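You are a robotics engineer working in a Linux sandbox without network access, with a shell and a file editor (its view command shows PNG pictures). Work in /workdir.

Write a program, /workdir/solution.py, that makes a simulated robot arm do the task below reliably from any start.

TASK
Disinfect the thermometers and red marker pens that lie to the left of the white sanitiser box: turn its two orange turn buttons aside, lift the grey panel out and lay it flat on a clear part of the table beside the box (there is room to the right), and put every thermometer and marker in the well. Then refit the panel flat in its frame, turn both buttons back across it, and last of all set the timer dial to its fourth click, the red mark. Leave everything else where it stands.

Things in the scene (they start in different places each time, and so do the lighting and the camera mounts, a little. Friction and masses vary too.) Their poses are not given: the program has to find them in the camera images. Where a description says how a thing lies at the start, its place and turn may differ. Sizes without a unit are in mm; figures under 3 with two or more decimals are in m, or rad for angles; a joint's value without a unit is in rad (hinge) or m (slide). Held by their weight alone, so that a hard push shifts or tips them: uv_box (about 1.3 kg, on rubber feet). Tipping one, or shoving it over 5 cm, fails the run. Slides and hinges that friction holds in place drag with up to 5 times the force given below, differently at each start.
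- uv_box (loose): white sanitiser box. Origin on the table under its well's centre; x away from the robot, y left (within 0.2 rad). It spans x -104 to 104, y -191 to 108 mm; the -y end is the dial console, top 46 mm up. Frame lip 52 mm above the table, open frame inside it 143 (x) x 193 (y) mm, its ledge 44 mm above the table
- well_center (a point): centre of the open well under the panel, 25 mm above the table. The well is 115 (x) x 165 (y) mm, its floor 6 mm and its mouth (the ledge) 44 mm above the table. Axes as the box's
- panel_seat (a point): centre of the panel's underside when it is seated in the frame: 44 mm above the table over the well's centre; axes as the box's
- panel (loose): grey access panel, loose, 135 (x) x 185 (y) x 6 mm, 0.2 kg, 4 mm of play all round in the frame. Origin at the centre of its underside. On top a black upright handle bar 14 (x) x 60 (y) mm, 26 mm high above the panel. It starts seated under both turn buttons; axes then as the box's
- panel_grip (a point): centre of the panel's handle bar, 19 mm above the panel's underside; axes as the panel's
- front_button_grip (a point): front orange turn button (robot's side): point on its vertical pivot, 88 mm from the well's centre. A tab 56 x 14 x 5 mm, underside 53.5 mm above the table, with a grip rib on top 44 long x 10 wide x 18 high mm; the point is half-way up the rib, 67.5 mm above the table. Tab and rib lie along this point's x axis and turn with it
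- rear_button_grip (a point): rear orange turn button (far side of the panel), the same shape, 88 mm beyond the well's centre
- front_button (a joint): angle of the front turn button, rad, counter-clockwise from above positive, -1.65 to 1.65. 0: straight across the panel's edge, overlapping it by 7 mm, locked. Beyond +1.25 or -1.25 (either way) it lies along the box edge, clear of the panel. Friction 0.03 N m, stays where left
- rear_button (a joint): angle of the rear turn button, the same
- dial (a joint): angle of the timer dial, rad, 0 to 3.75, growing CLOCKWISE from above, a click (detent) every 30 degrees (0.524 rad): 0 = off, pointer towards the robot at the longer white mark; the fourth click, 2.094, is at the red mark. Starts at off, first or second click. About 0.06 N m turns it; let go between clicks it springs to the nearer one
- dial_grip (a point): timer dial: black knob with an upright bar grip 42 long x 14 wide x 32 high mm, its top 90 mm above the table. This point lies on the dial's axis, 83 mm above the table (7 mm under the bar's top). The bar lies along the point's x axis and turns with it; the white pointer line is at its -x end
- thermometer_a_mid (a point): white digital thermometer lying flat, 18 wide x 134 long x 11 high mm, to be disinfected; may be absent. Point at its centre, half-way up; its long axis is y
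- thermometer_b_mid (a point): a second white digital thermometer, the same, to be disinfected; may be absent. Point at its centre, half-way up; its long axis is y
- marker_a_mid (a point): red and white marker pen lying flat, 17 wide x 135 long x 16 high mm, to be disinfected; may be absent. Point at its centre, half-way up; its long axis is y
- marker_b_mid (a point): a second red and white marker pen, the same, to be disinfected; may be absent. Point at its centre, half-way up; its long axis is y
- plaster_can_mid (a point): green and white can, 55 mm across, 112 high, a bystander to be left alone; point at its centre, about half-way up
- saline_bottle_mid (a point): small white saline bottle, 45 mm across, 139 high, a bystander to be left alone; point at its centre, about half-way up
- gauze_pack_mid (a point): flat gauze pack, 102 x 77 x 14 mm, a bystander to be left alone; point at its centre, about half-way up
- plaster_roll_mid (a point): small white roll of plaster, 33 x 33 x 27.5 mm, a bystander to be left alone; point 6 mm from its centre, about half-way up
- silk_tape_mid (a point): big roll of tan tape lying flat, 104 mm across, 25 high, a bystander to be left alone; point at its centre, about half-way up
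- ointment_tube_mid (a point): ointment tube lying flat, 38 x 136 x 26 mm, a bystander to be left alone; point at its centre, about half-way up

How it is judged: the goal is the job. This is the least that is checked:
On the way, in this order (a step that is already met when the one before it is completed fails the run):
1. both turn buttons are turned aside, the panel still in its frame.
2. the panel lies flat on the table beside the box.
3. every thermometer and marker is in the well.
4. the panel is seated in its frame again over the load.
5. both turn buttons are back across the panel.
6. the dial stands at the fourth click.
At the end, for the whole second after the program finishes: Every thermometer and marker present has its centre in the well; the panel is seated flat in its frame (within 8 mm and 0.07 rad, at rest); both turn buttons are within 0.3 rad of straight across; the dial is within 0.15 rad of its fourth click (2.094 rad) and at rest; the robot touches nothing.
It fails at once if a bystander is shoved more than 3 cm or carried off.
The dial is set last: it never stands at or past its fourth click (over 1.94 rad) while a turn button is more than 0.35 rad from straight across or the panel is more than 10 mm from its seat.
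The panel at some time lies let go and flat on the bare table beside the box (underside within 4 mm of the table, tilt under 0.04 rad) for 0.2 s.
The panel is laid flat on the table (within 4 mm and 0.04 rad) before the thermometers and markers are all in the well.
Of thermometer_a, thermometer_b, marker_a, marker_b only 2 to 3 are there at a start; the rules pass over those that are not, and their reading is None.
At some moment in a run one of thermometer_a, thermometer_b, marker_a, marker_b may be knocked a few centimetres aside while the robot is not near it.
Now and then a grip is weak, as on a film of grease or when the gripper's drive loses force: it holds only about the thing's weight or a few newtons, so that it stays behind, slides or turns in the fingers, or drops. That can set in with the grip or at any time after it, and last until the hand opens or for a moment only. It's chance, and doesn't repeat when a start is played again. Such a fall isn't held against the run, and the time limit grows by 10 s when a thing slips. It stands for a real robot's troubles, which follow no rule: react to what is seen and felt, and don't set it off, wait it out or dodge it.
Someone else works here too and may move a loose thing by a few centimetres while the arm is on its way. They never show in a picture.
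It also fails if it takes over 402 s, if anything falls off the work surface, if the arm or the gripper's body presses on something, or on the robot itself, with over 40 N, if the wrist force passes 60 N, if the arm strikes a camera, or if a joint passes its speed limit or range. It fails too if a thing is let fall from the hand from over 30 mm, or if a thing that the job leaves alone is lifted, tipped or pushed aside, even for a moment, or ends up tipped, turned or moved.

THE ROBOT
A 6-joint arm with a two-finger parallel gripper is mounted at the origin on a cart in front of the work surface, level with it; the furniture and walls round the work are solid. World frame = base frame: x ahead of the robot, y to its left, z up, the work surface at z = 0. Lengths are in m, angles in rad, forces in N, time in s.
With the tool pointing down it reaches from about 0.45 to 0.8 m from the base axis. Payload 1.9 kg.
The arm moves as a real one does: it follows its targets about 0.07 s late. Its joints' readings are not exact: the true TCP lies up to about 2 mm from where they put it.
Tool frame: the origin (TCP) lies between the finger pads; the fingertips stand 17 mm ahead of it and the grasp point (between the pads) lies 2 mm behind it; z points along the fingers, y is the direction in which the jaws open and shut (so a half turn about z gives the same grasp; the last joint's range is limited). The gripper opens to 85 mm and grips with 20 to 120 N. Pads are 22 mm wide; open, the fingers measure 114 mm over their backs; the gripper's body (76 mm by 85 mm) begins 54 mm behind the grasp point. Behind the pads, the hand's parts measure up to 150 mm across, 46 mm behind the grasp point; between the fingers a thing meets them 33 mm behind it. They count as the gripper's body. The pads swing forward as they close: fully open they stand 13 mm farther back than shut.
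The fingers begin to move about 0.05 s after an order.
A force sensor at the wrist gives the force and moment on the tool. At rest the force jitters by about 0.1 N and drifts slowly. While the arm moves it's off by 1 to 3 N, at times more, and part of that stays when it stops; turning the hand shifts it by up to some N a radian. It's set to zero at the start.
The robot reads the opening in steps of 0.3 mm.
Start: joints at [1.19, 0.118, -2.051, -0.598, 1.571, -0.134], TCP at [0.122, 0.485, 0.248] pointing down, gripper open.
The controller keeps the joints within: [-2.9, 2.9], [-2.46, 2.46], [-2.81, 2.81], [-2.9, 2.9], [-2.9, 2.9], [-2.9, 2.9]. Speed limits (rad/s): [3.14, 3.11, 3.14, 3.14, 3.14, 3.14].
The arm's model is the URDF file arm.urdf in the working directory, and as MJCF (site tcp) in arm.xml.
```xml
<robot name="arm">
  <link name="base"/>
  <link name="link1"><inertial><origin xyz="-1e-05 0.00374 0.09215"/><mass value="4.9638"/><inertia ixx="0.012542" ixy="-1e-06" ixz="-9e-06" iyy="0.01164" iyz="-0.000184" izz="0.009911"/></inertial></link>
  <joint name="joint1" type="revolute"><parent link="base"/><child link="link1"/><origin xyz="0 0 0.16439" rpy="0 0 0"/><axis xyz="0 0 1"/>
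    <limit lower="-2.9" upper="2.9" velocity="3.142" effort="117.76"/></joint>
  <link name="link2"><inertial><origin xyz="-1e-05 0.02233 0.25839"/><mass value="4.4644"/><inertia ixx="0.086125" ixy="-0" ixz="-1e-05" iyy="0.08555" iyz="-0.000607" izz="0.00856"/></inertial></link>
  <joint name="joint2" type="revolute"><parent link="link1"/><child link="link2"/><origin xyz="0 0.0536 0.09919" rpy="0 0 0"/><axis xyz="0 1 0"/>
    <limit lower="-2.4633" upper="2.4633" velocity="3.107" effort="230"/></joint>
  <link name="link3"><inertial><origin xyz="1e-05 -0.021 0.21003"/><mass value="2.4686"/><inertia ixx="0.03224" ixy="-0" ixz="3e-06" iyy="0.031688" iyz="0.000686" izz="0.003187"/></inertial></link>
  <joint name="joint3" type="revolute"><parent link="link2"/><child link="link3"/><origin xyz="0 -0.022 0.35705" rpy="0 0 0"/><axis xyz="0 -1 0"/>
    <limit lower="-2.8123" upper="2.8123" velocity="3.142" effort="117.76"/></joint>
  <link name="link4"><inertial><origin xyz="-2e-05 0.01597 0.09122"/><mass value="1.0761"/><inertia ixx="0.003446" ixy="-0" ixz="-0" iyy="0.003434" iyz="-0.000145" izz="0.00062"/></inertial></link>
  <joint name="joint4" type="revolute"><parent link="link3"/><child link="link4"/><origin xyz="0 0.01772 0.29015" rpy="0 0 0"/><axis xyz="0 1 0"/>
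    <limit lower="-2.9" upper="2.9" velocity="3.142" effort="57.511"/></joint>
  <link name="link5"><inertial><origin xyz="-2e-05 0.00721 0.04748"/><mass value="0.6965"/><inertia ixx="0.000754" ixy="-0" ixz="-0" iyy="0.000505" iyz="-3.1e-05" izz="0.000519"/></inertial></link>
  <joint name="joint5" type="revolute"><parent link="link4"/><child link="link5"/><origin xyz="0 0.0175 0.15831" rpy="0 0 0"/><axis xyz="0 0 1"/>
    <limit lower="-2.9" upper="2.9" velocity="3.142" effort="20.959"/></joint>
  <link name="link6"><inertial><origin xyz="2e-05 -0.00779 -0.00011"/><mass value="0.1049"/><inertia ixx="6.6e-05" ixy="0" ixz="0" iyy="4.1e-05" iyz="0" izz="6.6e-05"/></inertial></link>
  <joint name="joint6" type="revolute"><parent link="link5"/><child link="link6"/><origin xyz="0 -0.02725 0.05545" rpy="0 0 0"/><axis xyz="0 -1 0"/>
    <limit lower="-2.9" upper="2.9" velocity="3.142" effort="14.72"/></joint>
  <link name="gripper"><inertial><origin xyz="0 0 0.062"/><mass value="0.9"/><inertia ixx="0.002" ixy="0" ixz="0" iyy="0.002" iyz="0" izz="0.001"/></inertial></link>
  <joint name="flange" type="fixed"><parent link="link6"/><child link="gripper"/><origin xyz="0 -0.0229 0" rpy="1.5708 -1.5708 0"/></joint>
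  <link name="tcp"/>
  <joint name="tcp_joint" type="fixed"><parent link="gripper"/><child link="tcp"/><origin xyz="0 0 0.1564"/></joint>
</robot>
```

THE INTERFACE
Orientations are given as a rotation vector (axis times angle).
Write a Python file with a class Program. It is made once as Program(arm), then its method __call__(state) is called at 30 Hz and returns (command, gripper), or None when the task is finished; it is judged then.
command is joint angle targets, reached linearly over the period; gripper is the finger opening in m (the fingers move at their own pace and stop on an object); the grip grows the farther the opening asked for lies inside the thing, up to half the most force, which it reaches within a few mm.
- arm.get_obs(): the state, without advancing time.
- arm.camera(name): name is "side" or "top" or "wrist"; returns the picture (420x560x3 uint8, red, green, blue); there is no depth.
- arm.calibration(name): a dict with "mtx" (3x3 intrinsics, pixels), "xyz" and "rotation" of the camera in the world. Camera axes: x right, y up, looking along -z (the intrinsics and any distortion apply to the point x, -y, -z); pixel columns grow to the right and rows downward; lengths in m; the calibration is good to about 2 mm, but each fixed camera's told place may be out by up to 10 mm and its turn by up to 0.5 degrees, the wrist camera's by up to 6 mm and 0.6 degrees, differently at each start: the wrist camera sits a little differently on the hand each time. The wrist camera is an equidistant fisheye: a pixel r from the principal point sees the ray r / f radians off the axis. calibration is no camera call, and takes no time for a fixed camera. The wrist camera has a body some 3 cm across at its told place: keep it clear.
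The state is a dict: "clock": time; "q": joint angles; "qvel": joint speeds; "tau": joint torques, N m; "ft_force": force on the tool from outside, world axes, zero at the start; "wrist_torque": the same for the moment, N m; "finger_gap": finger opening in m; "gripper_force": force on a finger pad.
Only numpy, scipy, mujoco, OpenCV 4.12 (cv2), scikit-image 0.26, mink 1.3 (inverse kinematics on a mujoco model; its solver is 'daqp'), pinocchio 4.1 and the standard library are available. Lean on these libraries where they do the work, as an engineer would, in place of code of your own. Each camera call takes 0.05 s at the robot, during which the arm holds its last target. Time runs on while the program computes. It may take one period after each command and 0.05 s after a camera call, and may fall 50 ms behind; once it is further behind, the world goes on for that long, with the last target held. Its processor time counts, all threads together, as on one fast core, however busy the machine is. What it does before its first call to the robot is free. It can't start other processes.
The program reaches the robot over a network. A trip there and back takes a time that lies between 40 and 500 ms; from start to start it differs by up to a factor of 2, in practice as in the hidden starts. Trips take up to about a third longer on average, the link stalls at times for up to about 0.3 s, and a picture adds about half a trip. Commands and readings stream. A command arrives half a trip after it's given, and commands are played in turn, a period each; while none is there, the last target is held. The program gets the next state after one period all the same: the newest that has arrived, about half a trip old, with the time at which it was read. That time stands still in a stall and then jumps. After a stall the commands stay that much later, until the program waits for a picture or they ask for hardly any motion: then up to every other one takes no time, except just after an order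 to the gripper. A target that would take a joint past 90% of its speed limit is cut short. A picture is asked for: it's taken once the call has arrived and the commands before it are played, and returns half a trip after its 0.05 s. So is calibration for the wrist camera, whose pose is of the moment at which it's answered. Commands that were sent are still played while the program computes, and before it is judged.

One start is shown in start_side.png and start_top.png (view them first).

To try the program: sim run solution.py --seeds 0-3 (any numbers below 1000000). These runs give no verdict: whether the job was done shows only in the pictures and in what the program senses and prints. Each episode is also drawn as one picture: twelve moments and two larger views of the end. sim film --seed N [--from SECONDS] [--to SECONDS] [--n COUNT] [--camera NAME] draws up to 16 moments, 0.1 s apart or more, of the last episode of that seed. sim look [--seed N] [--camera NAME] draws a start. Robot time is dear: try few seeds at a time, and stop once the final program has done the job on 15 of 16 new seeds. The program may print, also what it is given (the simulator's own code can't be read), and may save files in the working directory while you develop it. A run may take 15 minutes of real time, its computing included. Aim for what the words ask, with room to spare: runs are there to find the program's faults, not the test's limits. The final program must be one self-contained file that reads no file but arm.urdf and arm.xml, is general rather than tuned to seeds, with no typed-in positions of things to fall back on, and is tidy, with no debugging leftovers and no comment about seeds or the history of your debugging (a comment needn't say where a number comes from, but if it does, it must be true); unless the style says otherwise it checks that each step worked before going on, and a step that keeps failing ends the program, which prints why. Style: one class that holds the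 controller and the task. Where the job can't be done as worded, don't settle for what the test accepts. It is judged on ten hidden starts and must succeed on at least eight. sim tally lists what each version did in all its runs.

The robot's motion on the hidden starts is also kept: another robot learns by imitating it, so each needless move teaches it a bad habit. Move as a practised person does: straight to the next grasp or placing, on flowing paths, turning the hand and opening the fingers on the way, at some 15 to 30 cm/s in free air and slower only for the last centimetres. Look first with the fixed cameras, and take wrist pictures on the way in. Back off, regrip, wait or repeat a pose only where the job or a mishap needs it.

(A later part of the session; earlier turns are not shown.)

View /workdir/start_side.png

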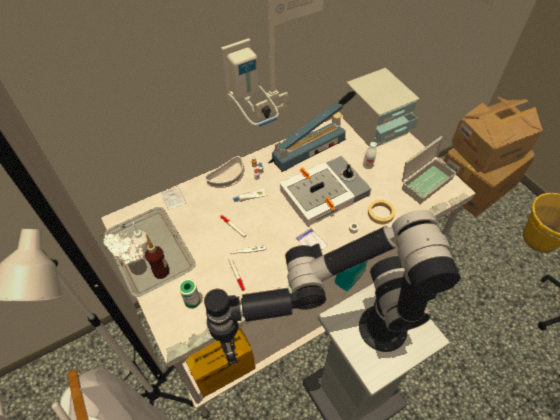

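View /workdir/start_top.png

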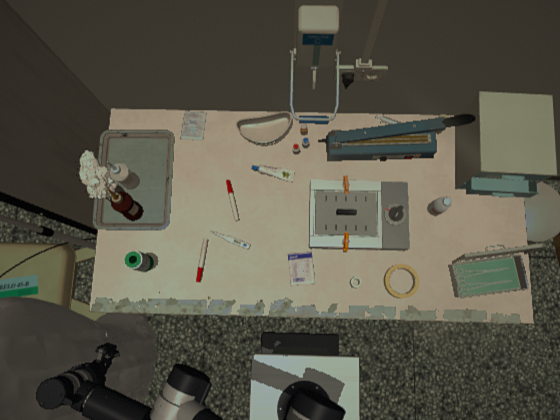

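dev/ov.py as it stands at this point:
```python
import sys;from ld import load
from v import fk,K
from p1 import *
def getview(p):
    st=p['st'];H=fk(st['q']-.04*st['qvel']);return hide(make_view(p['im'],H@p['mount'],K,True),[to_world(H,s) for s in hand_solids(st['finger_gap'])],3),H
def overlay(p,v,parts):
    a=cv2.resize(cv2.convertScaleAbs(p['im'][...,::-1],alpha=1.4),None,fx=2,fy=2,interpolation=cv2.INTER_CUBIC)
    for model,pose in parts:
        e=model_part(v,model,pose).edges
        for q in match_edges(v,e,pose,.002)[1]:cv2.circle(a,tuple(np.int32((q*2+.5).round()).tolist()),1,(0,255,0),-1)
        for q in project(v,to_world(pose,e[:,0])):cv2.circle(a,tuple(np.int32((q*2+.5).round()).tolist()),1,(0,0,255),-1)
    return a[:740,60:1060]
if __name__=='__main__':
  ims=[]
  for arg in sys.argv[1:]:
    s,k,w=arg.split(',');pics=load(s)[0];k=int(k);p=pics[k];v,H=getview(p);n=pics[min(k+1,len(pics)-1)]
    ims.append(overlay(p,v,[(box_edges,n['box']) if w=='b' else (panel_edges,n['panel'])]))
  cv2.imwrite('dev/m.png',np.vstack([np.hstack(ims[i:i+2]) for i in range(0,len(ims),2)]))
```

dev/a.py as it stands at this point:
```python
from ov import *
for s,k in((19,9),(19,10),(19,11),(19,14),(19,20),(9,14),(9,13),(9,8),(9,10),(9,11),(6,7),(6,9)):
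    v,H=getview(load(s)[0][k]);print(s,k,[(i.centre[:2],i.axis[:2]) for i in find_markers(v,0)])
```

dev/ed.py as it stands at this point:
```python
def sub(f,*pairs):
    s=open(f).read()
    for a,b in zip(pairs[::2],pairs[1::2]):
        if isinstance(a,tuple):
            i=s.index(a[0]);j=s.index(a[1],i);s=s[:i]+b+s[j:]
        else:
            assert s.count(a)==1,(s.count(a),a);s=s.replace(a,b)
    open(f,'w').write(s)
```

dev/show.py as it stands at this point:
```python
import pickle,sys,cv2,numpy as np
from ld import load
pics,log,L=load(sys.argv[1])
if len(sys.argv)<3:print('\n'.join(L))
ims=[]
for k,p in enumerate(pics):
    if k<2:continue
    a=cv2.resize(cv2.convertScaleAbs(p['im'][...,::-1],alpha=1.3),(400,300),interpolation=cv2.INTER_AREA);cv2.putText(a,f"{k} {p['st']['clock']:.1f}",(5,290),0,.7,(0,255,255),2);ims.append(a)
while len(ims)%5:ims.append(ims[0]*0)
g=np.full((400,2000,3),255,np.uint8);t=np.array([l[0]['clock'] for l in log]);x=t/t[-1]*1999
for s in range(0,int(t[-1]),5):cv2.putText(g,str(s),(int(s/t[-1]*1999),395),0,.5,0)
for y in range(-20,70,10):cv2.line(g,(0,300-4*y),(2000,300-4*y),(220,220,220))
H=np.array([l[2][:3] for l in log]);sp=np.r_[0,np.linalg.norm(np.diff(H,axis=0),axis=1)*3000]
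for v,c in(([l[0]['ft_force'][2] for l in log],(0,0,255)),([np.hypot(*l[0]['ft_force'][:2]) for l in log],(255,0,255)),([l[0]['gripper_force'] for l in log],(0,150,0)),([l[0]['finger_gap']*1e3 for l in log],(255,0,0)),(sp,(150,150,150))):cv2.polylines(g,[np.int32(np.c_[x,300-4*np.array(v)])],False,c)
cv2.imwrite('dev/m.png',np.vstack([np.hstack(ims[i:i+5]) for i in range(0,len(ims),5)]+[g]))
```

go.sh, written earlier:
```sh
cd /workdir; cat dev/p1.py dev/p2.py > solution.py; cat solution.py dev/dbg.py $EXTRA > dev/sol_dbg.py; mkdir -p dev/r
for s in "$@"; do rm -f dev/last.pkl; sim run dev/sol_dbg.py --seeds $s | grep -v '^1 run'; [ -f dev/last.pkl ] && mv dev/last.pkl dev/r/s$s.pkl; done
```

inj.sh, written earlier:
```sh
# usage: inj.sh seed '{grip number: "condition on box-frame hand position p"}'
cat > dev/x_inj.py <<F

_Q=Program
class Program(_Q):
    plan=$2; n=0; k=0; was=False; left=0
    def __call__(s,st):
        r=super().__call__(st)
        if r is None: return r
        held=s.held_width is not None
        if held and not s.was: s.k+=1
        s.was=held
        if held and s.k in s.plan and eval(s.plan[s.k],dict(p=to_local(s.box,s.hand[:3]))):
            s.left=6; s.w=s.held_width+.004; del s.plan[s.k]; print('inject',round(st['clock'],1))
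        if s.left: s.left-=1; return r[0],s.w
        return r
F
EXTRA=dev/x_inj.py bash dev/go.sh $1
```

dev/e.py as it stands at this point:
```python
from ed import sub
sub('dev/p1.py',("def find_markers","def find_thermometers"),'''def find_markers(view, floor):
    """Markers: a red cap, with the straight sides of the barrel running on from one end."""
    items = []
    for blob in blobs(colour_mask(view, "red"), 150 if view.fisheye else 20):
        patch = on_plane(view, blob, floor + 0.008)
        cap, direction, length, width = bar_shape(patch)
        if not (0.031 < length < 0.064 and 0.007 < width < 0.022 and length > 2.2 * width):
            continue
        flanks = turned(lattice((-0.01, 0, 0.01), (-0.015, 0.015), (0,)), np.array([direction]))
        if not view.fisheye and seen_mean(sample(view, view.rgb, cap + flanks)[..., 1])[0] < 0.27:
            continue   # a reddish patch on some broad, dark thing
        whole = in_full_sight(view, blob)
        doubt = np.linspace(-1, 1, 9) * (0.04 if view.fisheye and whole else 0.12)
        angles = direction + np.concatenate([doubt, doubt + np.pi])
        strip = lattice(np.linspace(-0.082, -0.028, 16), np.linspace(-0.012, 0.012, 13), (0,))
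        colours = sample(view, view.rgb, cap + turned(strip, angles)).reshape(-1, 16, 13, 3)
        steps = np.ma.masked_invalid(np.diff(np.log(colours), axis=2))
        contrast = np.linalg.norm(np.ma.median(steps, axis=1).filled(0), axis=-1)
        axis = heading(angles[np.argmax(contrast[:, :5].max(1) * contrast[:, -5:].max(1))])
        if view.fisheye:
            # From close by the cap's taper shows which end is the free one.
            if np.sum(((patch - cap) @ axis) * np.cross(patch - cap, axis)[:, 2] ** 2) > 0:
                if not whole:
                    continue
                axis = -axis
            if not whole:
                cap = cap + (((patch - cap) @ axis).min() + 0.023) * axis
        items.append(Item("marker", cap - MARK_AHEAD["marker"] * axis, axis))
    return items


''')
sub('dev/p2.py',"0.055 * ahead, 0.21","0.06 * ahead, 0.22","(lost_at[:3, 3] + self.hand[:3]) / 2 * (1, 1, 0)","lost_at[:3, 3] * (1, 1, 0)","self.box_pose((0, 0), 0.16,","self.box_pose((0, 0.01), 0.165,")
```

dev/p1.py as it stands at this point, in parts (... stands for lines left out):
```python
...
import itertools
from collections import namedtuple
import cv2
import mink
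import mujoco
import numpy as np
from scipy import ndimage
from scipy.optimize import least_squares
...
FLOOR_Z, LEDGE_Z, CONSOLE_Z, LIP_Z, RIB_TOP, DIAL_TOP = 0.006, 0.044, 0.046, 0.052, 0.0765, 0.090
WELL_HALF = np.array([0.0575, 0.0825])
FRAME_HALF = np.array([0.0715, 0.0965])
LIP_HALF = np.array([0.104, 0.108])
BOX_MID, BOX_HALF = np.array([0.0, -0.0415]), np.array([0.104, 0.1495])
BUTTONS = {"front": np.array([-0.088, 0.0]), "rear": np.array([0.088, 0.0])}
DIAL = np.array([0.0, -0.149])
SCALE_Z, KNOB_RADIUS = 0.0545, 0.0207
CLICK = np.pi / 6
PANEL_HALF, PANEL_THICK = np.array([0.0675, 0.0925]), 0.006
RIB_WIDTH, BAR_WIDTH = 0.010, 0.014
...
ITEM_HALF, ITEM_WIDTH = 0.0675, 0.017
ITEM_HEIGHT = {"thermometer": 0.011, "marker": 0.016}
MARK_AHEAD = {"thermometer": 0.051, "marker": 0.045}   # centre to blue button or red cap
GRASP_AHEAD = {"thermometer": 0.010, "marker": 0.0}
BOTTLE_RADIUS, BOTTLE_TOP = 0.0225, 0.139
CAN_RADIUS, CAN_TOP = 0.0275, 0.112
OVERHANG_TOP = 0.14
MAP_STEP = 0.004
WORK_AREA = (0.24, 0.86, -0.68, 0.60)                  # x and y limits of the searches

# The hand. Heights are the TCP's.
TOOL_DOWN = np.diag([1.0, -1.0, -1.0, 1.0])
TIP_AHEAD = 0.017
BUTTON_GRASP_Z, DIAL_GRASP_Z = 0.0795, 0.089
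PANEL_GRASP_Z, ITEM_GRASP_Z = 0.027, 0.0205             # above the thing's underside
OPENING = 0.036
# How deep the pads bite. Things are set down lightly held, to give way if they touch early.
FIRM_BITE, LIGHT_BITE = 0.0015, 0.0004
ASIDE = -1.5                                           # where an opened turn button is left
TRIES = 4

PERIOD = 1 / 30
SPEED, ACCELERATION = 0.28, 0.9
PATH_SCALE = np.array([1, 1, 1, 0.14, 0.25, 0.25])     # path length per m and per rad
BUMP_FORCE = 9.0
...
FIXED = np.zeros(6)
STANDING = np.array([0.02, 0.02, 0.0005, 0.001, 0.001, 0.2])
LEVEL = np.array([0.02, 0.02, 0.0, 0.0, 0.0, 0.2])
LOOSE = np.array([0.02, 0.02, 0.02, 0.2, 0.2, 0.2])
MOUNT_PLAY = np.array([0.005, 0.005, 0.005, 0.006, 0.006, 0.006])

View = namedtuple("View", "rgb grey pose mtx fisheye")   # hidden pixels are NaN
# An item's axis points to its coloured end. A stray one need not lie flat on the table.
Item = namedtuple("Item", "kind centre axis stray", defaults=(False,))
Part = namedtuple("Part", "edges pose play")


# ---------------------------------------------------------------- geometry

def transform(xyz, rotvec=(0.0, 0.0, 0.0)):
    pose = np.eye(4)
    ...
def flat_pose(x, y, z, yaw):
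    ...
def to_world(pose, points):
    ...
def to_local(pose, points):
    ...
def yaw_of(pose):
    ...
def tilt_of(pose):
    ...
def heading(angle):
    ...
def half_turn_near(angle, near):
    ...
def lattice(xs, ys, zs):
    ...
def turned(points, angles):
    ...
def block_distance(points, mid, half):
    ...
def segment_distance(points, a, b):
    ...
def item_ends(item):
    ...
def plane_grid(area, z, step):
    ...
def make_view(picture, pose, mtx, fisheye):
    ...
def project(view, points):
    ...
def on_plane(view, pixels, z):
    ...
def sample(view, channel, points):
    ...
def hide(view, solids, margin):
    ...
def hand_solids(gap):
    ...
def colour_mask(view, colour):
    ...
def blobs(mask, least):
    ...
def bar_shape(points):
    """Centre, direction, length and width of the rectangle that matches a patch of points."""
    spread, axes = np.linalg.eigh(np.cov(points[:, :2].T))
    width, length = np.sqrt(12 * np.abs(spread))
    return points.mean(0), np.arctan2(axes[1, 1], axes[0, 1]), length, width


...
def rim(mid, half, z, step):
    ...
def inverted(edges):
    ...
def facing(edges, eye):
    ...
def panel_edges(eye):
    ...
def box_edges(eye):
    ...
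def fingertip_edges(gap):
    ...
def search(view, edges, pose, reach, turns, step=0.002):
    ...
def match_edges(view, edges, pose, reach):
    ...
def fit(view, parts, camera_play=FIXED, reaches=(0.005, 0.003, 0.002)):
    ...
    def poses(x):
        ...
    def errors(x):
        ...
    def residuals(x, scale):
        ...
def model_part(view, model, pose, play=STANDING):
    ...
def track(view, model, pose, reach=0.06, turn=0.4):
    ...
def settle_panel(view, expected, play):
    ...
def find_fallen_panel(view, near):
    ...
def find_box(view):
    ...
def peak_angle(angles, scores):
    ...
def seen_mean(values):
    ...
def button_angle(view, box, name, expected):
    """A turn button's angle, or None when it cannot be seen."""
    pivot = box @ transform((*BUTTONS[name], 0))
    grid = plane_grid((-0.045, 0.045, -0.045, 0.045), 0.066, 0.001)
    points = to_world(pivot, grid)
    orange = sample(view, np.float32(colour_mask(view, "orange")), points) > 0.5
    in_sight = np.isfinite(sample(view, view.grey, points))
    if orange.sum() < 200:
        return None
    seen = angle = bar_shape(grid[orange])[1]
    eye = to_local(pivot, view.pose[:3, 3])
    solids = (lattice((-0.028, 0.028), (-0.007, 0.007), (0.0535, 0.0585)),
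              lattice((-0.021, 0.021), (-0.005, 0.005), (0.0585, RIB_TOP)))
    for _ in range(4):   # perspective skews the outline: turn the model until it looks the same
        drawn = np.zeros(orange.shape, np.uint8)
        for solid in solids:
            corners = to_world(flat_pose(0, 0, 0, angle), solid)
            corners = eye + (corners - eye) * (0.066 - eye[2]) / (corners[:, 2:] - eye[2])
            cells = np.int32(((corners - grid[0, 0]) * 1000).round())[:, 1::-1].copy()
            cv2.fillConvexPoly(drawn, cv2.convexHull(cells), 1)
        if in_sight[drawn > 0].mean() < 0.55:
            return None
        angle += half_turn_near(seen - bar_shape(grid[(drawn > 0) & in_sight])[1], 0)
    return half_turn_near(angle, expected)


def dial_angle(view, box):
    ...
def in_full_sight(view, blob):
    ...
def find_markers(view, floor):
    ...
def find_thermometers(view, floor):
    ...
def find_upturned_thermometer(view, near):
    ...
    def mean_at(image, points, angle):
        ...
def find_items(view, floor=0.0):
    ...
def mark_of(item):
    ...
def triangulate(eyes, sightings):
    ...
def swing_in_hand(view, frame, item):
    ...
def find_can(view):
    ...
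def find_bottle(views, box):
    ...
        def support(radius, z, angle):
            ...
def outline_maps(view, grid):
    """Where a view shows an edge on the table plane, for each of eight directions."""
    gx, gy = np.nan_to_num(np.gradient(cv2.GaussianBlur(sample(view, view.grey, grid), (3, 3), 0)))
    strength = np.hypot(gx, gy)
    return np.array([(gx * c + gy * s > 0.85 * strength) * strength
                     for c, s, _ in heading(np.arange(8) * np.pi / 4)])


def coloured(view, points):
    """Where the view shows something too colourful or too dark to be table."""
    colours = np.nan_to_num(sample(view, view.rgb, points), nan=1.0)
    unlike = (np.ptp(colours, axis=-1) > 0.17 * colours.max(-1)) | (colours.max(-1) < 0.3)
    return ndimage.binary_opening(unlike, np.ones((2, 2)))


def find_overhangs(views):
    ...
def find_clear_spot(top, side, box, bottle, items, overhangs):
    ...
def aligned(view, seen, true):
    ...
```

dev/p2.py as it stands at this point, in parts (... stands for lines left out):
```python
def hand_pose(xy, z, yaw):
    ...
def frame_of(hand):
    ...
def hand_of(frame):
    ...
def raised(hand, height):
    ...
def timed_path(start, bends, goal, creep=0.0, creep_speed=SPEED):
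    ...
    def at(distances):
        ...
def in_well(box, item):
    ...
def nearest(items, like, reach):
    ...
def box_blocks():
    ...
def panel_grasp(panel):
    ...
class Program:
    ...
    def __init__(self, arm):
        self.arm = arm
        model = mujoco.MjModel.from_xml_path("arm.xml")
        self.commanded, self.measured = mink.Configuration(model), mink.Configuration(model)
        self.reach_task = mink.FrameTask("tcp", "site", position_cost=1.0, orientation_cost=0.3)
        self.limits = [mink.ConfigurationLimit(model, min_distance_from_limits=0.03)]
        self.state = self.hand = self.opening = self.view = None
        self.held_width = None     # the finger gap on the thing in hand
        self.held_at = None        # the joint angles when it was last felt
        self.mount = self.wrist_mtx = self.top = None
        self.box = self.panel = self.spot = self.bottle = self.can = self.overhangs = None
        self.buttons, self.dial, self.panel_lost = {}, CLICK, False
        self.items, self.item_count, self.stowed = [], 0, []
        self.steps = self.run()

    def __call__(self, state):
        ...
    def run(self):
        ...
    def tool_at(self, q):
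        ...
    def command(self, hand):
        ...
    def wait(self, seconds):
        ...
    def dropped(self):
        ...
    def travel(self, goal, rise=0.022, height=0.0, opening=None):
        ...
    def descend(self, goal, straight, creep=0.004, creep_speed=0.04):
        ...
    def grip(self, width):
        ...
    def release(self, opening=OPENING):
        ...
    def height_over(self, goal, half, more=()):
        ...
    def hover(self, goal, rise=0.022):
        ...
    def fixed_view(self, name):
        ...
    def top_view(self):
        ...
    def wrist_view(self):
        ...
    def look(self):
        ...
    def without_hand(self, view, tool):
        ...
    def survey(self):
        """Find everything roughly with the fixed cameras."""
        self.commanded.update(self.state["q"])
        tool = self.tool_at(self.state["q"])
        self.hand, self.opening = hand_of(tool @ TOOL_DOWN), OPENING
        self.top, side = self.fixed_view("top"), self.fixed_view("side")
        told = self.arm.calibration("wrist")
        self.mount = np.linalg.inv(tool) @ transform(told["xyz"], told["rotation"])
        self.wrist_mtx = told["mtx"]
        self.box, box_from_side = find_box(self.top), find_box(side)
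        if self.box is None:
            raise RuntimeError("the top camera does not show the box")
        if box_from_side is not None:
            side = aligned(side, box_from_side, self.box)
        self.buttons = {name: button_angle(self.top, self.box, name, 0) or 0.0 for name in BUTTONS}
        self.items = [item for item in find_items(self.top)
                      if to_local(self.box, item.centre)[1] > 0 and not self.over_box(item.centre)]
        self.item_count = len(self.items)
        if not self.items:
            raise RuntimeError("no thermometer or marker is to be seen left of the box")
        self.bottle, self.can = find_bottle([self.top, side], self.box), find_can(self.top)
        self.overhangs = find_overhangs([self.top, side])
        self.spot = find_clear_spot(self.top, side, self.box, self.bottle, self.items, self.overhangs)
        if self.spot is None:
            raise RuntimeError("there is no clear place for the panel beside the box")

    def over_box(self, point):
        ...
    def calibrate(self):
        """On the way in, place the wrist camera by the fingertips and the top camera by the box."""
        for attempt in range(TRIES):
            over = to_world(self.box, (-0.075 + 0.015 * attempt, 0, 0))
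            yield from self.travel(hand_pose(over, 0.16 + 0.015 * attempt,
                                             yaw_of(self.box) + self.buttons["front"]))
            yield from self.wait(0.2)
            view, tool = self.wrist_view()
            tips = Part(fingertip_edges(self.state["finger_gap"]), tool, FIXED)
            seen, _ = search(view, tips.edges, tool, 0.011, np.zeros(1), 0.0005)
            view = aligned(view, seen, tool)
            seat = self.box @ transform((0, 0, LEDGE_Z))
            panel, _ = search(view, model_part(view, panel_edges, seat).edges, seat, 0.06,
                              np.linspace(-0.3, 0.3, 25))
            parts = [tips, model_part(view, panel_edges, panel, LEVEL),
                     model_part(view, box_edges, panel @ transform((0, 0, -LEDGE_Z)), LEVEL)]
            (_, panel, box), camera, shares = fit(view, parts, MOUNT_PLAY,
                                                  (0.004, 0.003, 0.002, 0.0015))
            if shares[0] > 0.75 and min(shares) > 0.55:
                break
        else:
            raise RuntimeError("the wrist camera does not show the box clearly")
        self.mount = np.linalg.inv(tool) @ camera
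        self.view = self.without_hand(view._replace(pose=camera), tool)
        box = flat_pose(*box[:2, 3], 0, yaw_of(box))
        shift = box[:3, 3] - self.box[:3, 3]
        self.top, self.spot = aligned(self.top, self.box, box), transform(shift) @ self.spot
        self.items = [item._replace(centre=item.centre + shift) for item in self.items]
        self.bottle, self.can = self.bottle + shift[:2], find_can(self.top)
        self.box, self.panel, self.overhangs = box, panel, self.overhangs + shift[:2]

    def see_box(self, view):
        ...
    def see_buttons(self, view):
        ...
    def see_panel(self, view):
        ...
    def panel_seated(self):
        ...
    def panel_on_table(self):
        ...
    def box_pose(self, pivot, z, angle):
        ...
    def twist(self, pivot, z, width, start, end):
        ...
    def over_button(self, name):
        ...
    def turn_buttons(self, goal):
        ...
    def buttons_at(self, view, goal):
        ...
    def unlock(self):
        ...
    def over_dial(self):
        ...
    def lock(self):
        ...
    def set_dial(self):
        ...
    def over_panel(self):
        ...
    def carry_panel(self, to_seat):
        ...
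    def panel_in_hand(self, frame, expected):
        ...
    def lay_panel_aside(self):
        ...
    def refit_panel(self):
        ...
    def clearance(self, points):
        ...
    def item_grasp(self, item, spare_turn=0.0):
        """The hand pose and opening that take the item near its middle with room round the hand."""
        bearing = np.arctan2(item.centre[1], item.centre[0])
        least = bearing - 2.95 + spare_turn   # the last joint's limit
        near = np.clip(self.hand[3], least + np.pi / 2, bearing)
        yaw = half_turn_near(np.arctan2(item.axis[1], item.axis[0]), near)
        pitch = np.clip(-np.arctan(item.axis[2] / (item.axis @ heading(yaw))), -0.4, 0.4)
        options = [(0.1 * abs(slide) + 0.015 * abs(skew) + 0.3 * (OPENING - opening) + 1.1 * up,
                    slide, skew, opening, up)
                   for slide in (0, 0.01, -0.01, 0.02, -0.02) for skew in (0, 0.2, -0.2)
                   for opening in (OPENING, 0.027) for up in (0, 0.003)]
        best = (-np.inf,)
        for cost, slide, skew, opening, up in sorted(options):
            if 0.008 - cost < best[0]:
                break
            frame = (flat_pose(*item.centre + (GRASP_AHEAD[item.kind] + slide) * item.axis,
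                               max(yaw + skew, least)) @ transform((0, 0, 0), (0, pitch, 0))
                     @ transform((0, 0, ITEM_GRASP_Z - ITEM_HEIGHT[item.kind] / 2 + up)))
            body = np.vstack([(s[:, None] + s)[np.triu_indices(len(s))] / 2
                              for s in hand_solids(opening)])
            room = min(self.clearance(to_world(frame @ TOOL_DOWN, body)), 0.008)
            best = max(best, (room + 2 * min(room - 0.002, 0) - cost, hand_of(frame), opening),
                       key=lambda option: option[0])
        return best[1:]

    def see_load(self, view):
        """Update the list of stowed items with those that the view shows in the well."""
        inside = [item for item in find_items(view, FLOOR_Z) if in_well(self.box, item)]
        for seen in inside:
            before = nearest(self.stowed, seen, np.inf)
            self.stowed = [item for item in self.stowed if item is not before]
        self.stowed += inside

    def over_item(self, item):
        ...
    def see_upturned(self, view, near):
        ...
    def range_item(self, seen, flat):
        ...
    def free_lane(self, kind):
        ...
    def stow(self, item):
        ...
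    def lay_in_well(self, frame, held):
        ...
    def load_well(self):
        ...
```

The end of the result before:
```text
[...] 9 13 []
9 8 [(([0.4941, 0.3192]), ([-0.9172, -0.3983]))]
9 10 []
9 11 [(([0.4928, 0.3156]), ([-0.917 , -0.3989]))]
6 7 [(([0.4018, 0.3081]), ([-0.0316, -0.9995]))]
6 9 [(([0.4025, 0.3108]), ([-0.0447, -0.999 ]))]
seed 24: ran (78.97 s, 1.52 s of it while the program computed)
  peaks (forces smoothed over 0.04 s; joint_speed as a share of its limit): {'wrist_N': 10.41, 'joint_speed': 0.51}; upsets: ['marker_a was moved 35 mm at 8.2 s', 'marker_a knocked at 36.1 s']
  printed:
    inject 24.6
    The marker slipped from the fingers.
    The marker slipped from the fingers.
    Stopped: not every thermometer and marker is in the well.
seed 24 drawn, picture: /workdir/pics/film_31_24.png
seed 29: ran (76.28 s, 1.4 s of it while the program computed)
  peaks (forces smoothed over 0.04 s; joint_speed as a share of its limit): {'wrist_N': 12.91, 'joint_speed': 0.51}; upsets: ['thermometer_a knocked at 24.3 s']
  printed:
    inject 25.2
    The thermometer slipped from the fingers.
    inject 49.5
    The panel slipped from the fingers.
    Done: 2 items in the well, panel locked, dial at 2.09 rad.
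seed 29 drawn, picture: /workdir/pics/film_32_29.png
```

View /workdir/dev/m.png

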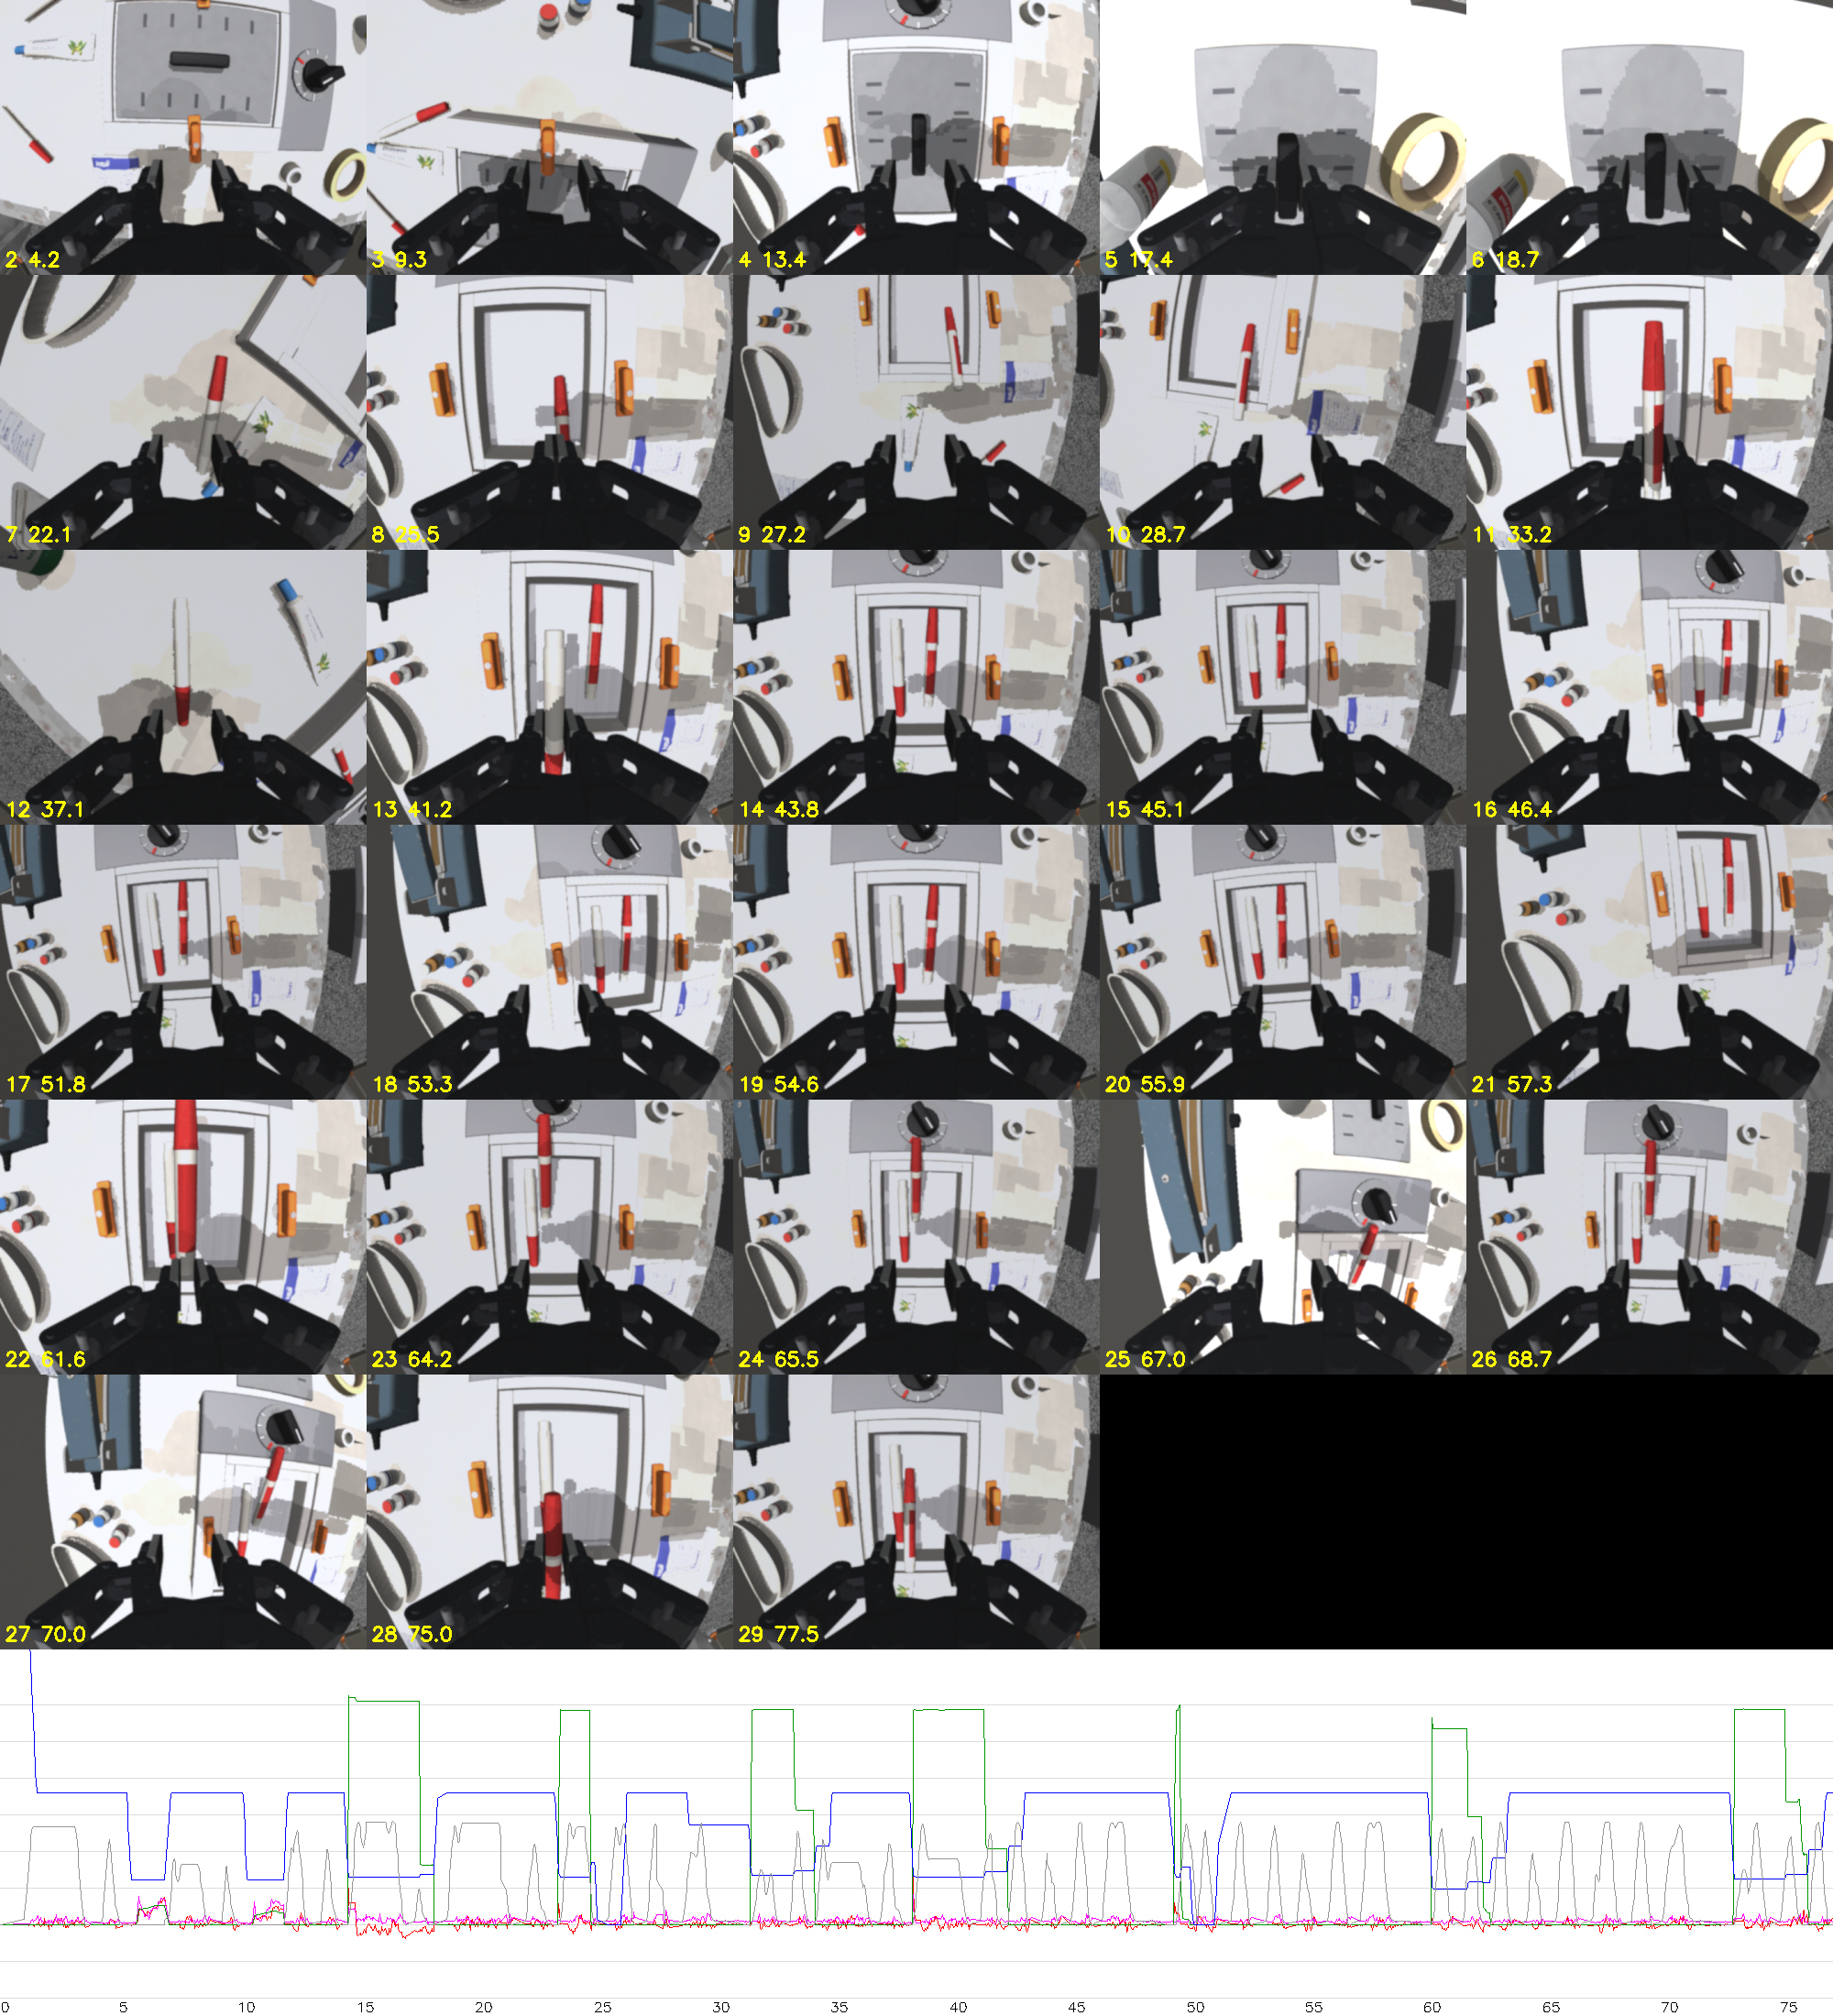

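```bash
cd /workdir; cp dev/r/s24.pkl dev/r/s24a.pkl; cat > dev/a.py <<'E'
from ov import *
import glob
np.set_printoptions(precision=2,threshold=99999)
A=[]
for s in('24a',19,9,0,2,4,5,6,7,20,25,44):
  for k,p in enumerate(load(s)[0]):
    if k<3 or p['name']!='wrist' or p['st']['gripper_force']>3:continue
    v,H=getview(p)
    for b in blobs(colour_mask(v,'red'),100):
        P=on_plane(v,b,.012);c,d,l,w=bar_shape(P);ax=heading(d);u=(P-c)@ax;x=np.cross(P-c,ax)[:,2]
        t=abs(np.mean(u*x*x))/u.std()/x.var()
        if s=='24a' and k in(8,9,10,14,15,16,23,24,27,29):print(k,np.r_[c[:2]*1e3,l*1e3,w*1e3,t],in_full_sight(v,b))
        elif s!='24a' and .031<l<.064 and .007<w<.022 and l>2.2*w:A.append([l*1e3,w*1e3,t,in_full_sight(v,b)])
A=np.array(A);print(np.percentile(A[A[:,3]>0],[0,2,10,50,90,100],axis=0),np.percentile(A[A[:,3]==0],[0,10,50,100],axis=0))
E
python3 dev/a.py
```

```text
8 [534.89  45.22  46.24  13.69   0.23] True
8 [825.03  52.14  16.25  11.21   0.04] False
8 [528.1   86.24  20.46   8.23   0.44] False
9 [530.53  40.39  36.79  12.51   0.26] True
9 [806.6   36.96  15.93  14.54   0.02] True
9 [517.35  97.5   60.61   5.44   0.09] True
9 [428.69 262.73  27.66  13.52   0.04] False
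10 [534.59  40.87  39.1   13.33   0.27] True
10 [532.25 102.83  65.69   9.03   0.08] True
10 [434.93 269.05  46.69  14.68   0.16] True
14 [545.69 -32.2   46.31  12.94   0.19] True
14 [547.27  29.63  59.78  11.34   0.02] True
14 [816.62  53.78  15.91  15.27   0.04] True
14 [589.7   69.64  43.32  13.27   0.33] False
15 [546.59 -32.06  45.85  12.55   0.17] True
15 [548.42  29.86  59.22  11.85   0.01] True
15 [590.99  70.64  44.23  13.21   0.21] True
15 [814.8   50.76  15.73  14.55   0.02] True
16 [545.44 -31.47  44.82  13.34   0.18] True
16 [545.57  30.27  59.65   9.78   0.02] True
16 [589.04  70.47  42.13  12.19   0.18] False
16 [799.75  54.95  15.82  15.17   0.03] True
23 [573.83 -86.53  58.05  16.33   0.01] True
23 [572.36 -19.21  56.55  12.84   0.07] True
23 [816.64  53.81  16.02  15.28   0.04] True
23 [589.84  69.86  43.33  13.09   0.32] False
24 [572.82 -81.65  55.18  15.83   0.01] True
24 [572.06 -17.05  54.16  12.12   0.02] True
24 [810.02  54.21  15.89  14.93   0.  ] True
24 [590.18  71.32  43.6   13.     0.19] True
27 [548.83 -74.49  53.47  16.77   0.06] True
27 [560.62 -13.61  51.49   9.98   0.09] True
27 [796.06  60.03  15.48  15.24   0.  ] True
27 [589.24  58.43  14.73  12.62   0.11] False
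29 [576.26  15.19  46.1   13.53   0.26] True
29 [816.86  54.61  16.06  15.08   0.  ] True
29 [573.32  83.94  71.09   8.15   0.11] True
29 [591.13  69.94  43.45  11.67   0.38] False
[[32.06 10.16  0.05  1.  ]
 [38.83 10.41  0.06  1.  ]
 [41.53 11.69  0.17  1.  ]
 [43.43 12.94  0.2   1.  ]
 [46.04 16.06  0.24  1.  ]
 [51.79 17.95  0.27  1.  ]] [[31.67 11.62  0.06  0.  ]
 [33.37 12.2   0.1   0.  ]
 [40.21 13.16  0.23  0.  ]
 [57.92 17.98  0.47  0.  ]]
```

```bash
cd /workdir; cat > dev/e.py <<'E'
from ed import sub
sub('dev/p1.py',("def find_markers","def find_thermometers"),'''def is_label_of(label, cap):
    """Whether one red bar lies to another as the label on a rolled marker does to its cap."""
    along, across, _ = np.abs(to_local(flat_pose(*cap.centre, cap.angle), label.centre))
    return (0.042 < along < 0.085 and across < 0.013
            and abs(half_turn_near(label.angle - cap.angle, 0)) < 0.25
            and (label.length * cap.width > 1.1 * cap.length * label.width
                 or label.width < 0.6 * cap.width))


def barrel_axis(view, cap, doubt):
    """A marker's axis, from the straight sides of the barrel that run on from one end of its cap."""
    angles = cap.angle + np.add.outer((0, np.pi), np.linspace(-doubt, doubt, 9)).ravel()
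    strip = lattice(np.linspace(-0.082, -0.028, 16), np.linspace(-0.012, 0.012, 13), (0,))
    colours = sample(view, view.rgb, cap.centre + turned(strip, angles)).reshape(-1, 16, 13, 3)
    steps = np.ma.masked_invalid(np.diff(np.log(colours), axis=2))
    contrast = np.linalg.norm(np.ma.median(steps, axis=1).filled(0), axis=-1)
    return heading(angles[np.argmax(contrast[:, :5].max(1) * contrast[:, -5:].max(1))])


def find_markers(view, floor):
    """Markers, by their red caps."""
    found = blobs(colour_mask(view, "red"), 80 if view.fisheye else 12)
    patches = [on_plane(view, blob, floor + 0.008) for blob in found]
    bars = [bar_shape(patch) for patch in patches]
    items = []
    for blob, patch, cap in zip(found, patches, bars):
        if not 0.007 < cap.width < 0.022 or any(is_label_of(cap, bar) for bar in bars):
            continue
        if not view.fisheye:
            flanks = to_world(flat_pose(*cap.centre, cap.angle),
                              [lattice((-0.01, 0, 0.01), (-0.015, 0.015), (0,))])
            if seen_mean(sample(view, view.rgb, flanks)[..., 1])[0] < 0.27:
                continue                       # a reddish patch on some broad, dark thing
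            if 0.095 < cap.length < 0.14:      # cap and label blurred into one
                items.append(Item("marker", cap.centre, heading(cap.angle)))
        if not (max(0.031, 2.2 * cap.width) < cap.length < np.clip(4.4 * cap.width, 0.053, 0.064)):
            continue
        whole = in_full_sight(view, blob)
        axis = barrel_axis(view, cap, 0.04 if view.fisheye and whole else 0.12)
        along, across = (patch - cap.centre) @ axis, np.cross(patch - cap.centre, axis)[:, 2]
        label = next((bar for bar in bars if is_label_of(bar, cap)), None)
        if label is not None:
            axis = axis * np.sign((cap.centre - label.centre) @ axis)
        elif view.fisheye and np.mean(along * across ** 2) > 0.08 * along.std() * across.var():
            if not whole:
                continue
            axis = -axis                       # a cap narrows towards its free end
        centre = cap.centre - MARK_AHEAD["marker"] * axis
        if not whole:
            centre += (((patch - cap.centre) @ axis).min() + 0.023) * axis
        items.append(Item("marker", centre, axis))
    return items


''','Part = namedtuple','Bar = namedtuple("Bar", "centre angle length width")\nPart = namedtuple',
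'"""Centre, direction, length and width of the rectangle that','"""The rectangle that',
"return points.mean(0), np.arctan2(axes[1, 1], axes[0, 1]), length, width","return Bar(points.mean(0), np.arctan2(axes[1, 1], axes[0, 1]), length, width)",
"bar_shape(grid[orange])[1]","bar_shape(grid[orange]).angle","& in_sight])[1]","& in_sight]).angle",
"OPENING = 0.036","OPENING, ITEM_OPENINGS = 0.036, (0.031, 0.025)",
"def coloured",'''def find_clutter(view, items):
    """Table positions that show an outline other than the items'."""
    grid = plane_grid(WORK_AREA, 0.01, MAP_STEP)
    marked = outline_maps(view, grid).max(0) > 0.011
    for item in items:
        marked &= segment_distance(grid, *item_ends(item)) > 0.024
    return grid[marked][:, :2]


def coloured''')
sub('dev/p2.py',"self.overhangs = None","self.overhangs = self.clutter = None",
"        self.overhangs = find_overhangs([self.top, side])\n","        self.overhangs = find_overhangs([self.top, side])\n        self.clutter = find_clutter(self.top, self.items)\n",
"        self.box, self.panel, self.overhangs = box, panel, self.overhangs + shift[:2]","        self.overhangs, self.clutter = self.overhangs + shift[:2], self.clutter + shift[:2]\n        self.box, self.panel = box, panel",
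("        options = [(0.1","    def see_load"),'''        clutter = self.clutter[np.linalg.norm(self.clutter - item.centre[:2], axis=1) < 0.07]
        best, best_score = None, -np.inf
        for up, opening, skew, slide in itertools.product(
                (0, 0.003), ITEM_OPENINGS, (0, 0.2, -0.2), (0, 0.01, -0.01, 0.02, -0.02)):
            cost = 0.1 * abs(slide) + 0.015 * abs(skew) + 0.3 * (OPENING - opening) + 1.1 * up
            if -cost <= best_score or (item.kind == "thermometer" and slide < -0.01):
                continue
            point = item.centre + (GRASP_AHEAD[item.kind] + slide) * item.axis
            frame = (flat_pose(*point, max(yaw + skew, least)) @ transform((0, 0, 0), (0, pitch, 0))
                     @ transform((0, 0, ITEM_GRASP_Z - ITEM_HEIGHT[item.kind] / 2 + up)))
            body = to_world(frame @ TOOL_DOWN, np.vstack(
                [(s[:, None] + s)[np.triu_indices(len(s))] / 2 for s in hand_solids(opening)]))
            room = self.clearance(body)
            low = body[body[:, 2] < 0.026, None, :2]
            bare = np.linalg.norm(low - clutter, axis=-1).min(initial=0.006)
            score = min(room - 0.008, 0) + 2 * min(room - 0.002, 0) + bare - 0.006 - cost
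            if score > best_score:
                best, best_score = (hand_of(frame), opening), score
        return best

''')
E
PYTHONPATH=dev python3 dev/e.py; cat > dev/a.py <<'E'
from ov import *
np.set_printoptions(precision=3)
pics=load('24a')[0]
for k in(7,8,9,10,12,14,15,16,17,18,21,23,24,27,29):
    v,H=getview(pics[k]);print(k,*[np.r_[i.centre[:2],i.axis[:2]] for i in find_markers(v,.006)])
E
python3 dev/a.py; python3 dev/t1.py | awk '{printf "%s:%s ",$1,$3}'; echo; bash dev/inj.sh 24 '{2:"p[1]<.085"}'; bash dev/go.sh 100 101 102 103; python3 dev/show.py 24 | grep -A2 ' top '|cut -c1-200
```

```text
7 [ 0.647  0.219  0.386 -0.922]
8 [ 0.531  0.09   0.087 -0.996]
9 [ 0.524  0.085  0.151 -0.989]
10 [ 0.534  0.086  0.006 -1.   ] [ 0.464  0.302 -0.647 -0.762]
12 [ 0.464  0.306 -0.679 -0.734]
14 [ 0.548  0.013 -0.058 -0.998] [ 0.591  0.027 -0.028  1.   ]
15 [ 0.548  0.013 -0.038 -0.999] [ 0.592  0.025 -0.029  1.   ]
16 [ 0.548  0.013 -0.033 -0.999] [ 0.59   0.028 -0.017  1.   ]
17 [ 0.548  0.013 -0.076 -0.997] [ 0.591  0.025 -0.023  1.   ]
18 [ 0.547  0.014 -0.05  -0.999] [ 0.591  0.028 -0.034  0.999]
21 [ 0.547  0.014 -0.054 -0.999] [ 0.591  0.026 -0.05   0.999]
23 [ 0.573 -0.041  0.013 -1.   ] [ 0.591  0.027 -0.03   1.   ]
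24 [ 0.573 -0.036  0.003 -1.   ] [ 0.591  0.026 -0.02   1.   ]
27 [ 0.56  -0.031 -0.22  -0.976]
29 [ 0.578  0.06  -0.034 -0.999] [ 0.591  0.028 -0.012  1.   ]
0:ttm 1:tmm 2:tmm 3:tmm 4:tm 5:ttm 6:tm 7:tmm 8:ttm 9:ttm 10:ttm 11:ttm 12:tm 13:ttm 14:tmm 15:tmm 16:ttm 17:tmm 18:ttm 19:mm 20:tmm 21:ttm 22:ttm 23:ttm 24:mm 25:mm 26:tm 27:ttm 28:tmm 29:tt 30:ttm 31:tm 32:tt 33:tm 34:tmm 35:tmm 36:tmm 37:tt 38:ttm 39:tm 40:tt 41:tm 42:ttm 43:ttm 44:tm 45:tt 46:tm 47:tmm 
seed 24: ran (67.84 s, 1.16 s of it while the program computed)
  peaks (forces smoothed over 0.04 s; joint_speed as a share of its limit): {'wrist_N': 11.68, 'joint_speed': 0.55}; upsets: ['marker_a was moved 35 mm at 8.3 s', 'marker_a knocked at 36.1 s']
  printed:
    inject 24.6
    The marker slipped from the fingers.
    Done: 2 items in the well, panel locked, dial at 2.10 rad.
seed 24 drawn, picture: /workdir/pics/film_33_24.png
seed 100: ran (72.52 s, 0.92 s of it while the program computed)
  peaks (forces smoothed over 0.04 s; joint_speed as a share of its limit): {'wrist_N': 10.3, 'joint_speed': 0.55}; upsets: ['marker_b knocked at 8.4 s']
  printed:
    Done: 3 items in the well, panel locked, dial at 2.10 rad.
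seed 100 drawn, picture: /workdir/pics/film_34_100.png
seed 101: ran (79.63 s, 1.0 s of it while the program computed)
  peaks (forces smoothed over 0.04 s; joint_speed as a share of its limit): {'wrist_N': 13.36, 'joint_speed': 0.55}; upsets: ['thermometer_a knocked at 31.4 s']
  printed:
    The marker slipped from the fingers.
    Done: 3 items in the well, panel locked, dial at 2.10 rad.
seed 101 drawn, picture: /workdir/pics/film_35_101.png
seed 102: stopped at 31.36 s: the force at the wrist passed 60 N (31.36 s, 0.53 s of it while the program computed)
  peaks (forces smoothed over 0.04 s; joint_speed as a share of its limit): {'wrist_N': 61.56, 'joint_speed': 0.55}; upsets: ['thermometer_a was moved 26 mm at 8.9 s', 'marker_b knocked at 11.2 s']
seed 102 drawn, picture: /workdir/pics/film_36_102.png
seed 103: ran (83.17 s, 0.67 s of it while the program computed)
  peaks (forces smoothed over 0.04 s; joint_speed as a share of its limit): {'wrist_N': 10.42, 'joint_speed': 0.52}; upsets: ['thermometer_a was moved 18 mm at 23.4 s', 'marker_a knocked at 25.7 s']
  printed:
    Stopped: not every thermometer and marker is in the well.
seed 103 drawn, picture: /workdir/pics/film_37_103.png
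0.2 pic0 top hand [0.122  0.4846 0.2478 1.324 ] qerr 0.0000
0.5 pic1 side hand [0.122  0.4846 0.2478 1.324 ] qerr 0.0000
      fit ['n242 [0.5555 0.0383 0.0001 0.0076 0.0001] 0.84']
--
46.4 pic16 top hand [ 0.5485 -0.283   0.095  -1.5622] qerr 0.0009
      find_items ['m [0.5881 0.0243 0.014 ] [0.0435 0.9991]', 'm [0.5417 0.0119 0.014 ] [ 0.0991 -0.9951]']
      find_items ['m [0.5894 0.0243 0.008 ] [0.0435 0.9991]', 'm [0.5428 0.0114 0.008 ] [ 0.0991 -0.9951]']
--
62.9 pic21 top hand [ 0.5653 -0.1232  0.14   -0.5257] qerr 0.0002
      button_angle ('front', -0.049)
      button_angle ('rear', 0.014)
```

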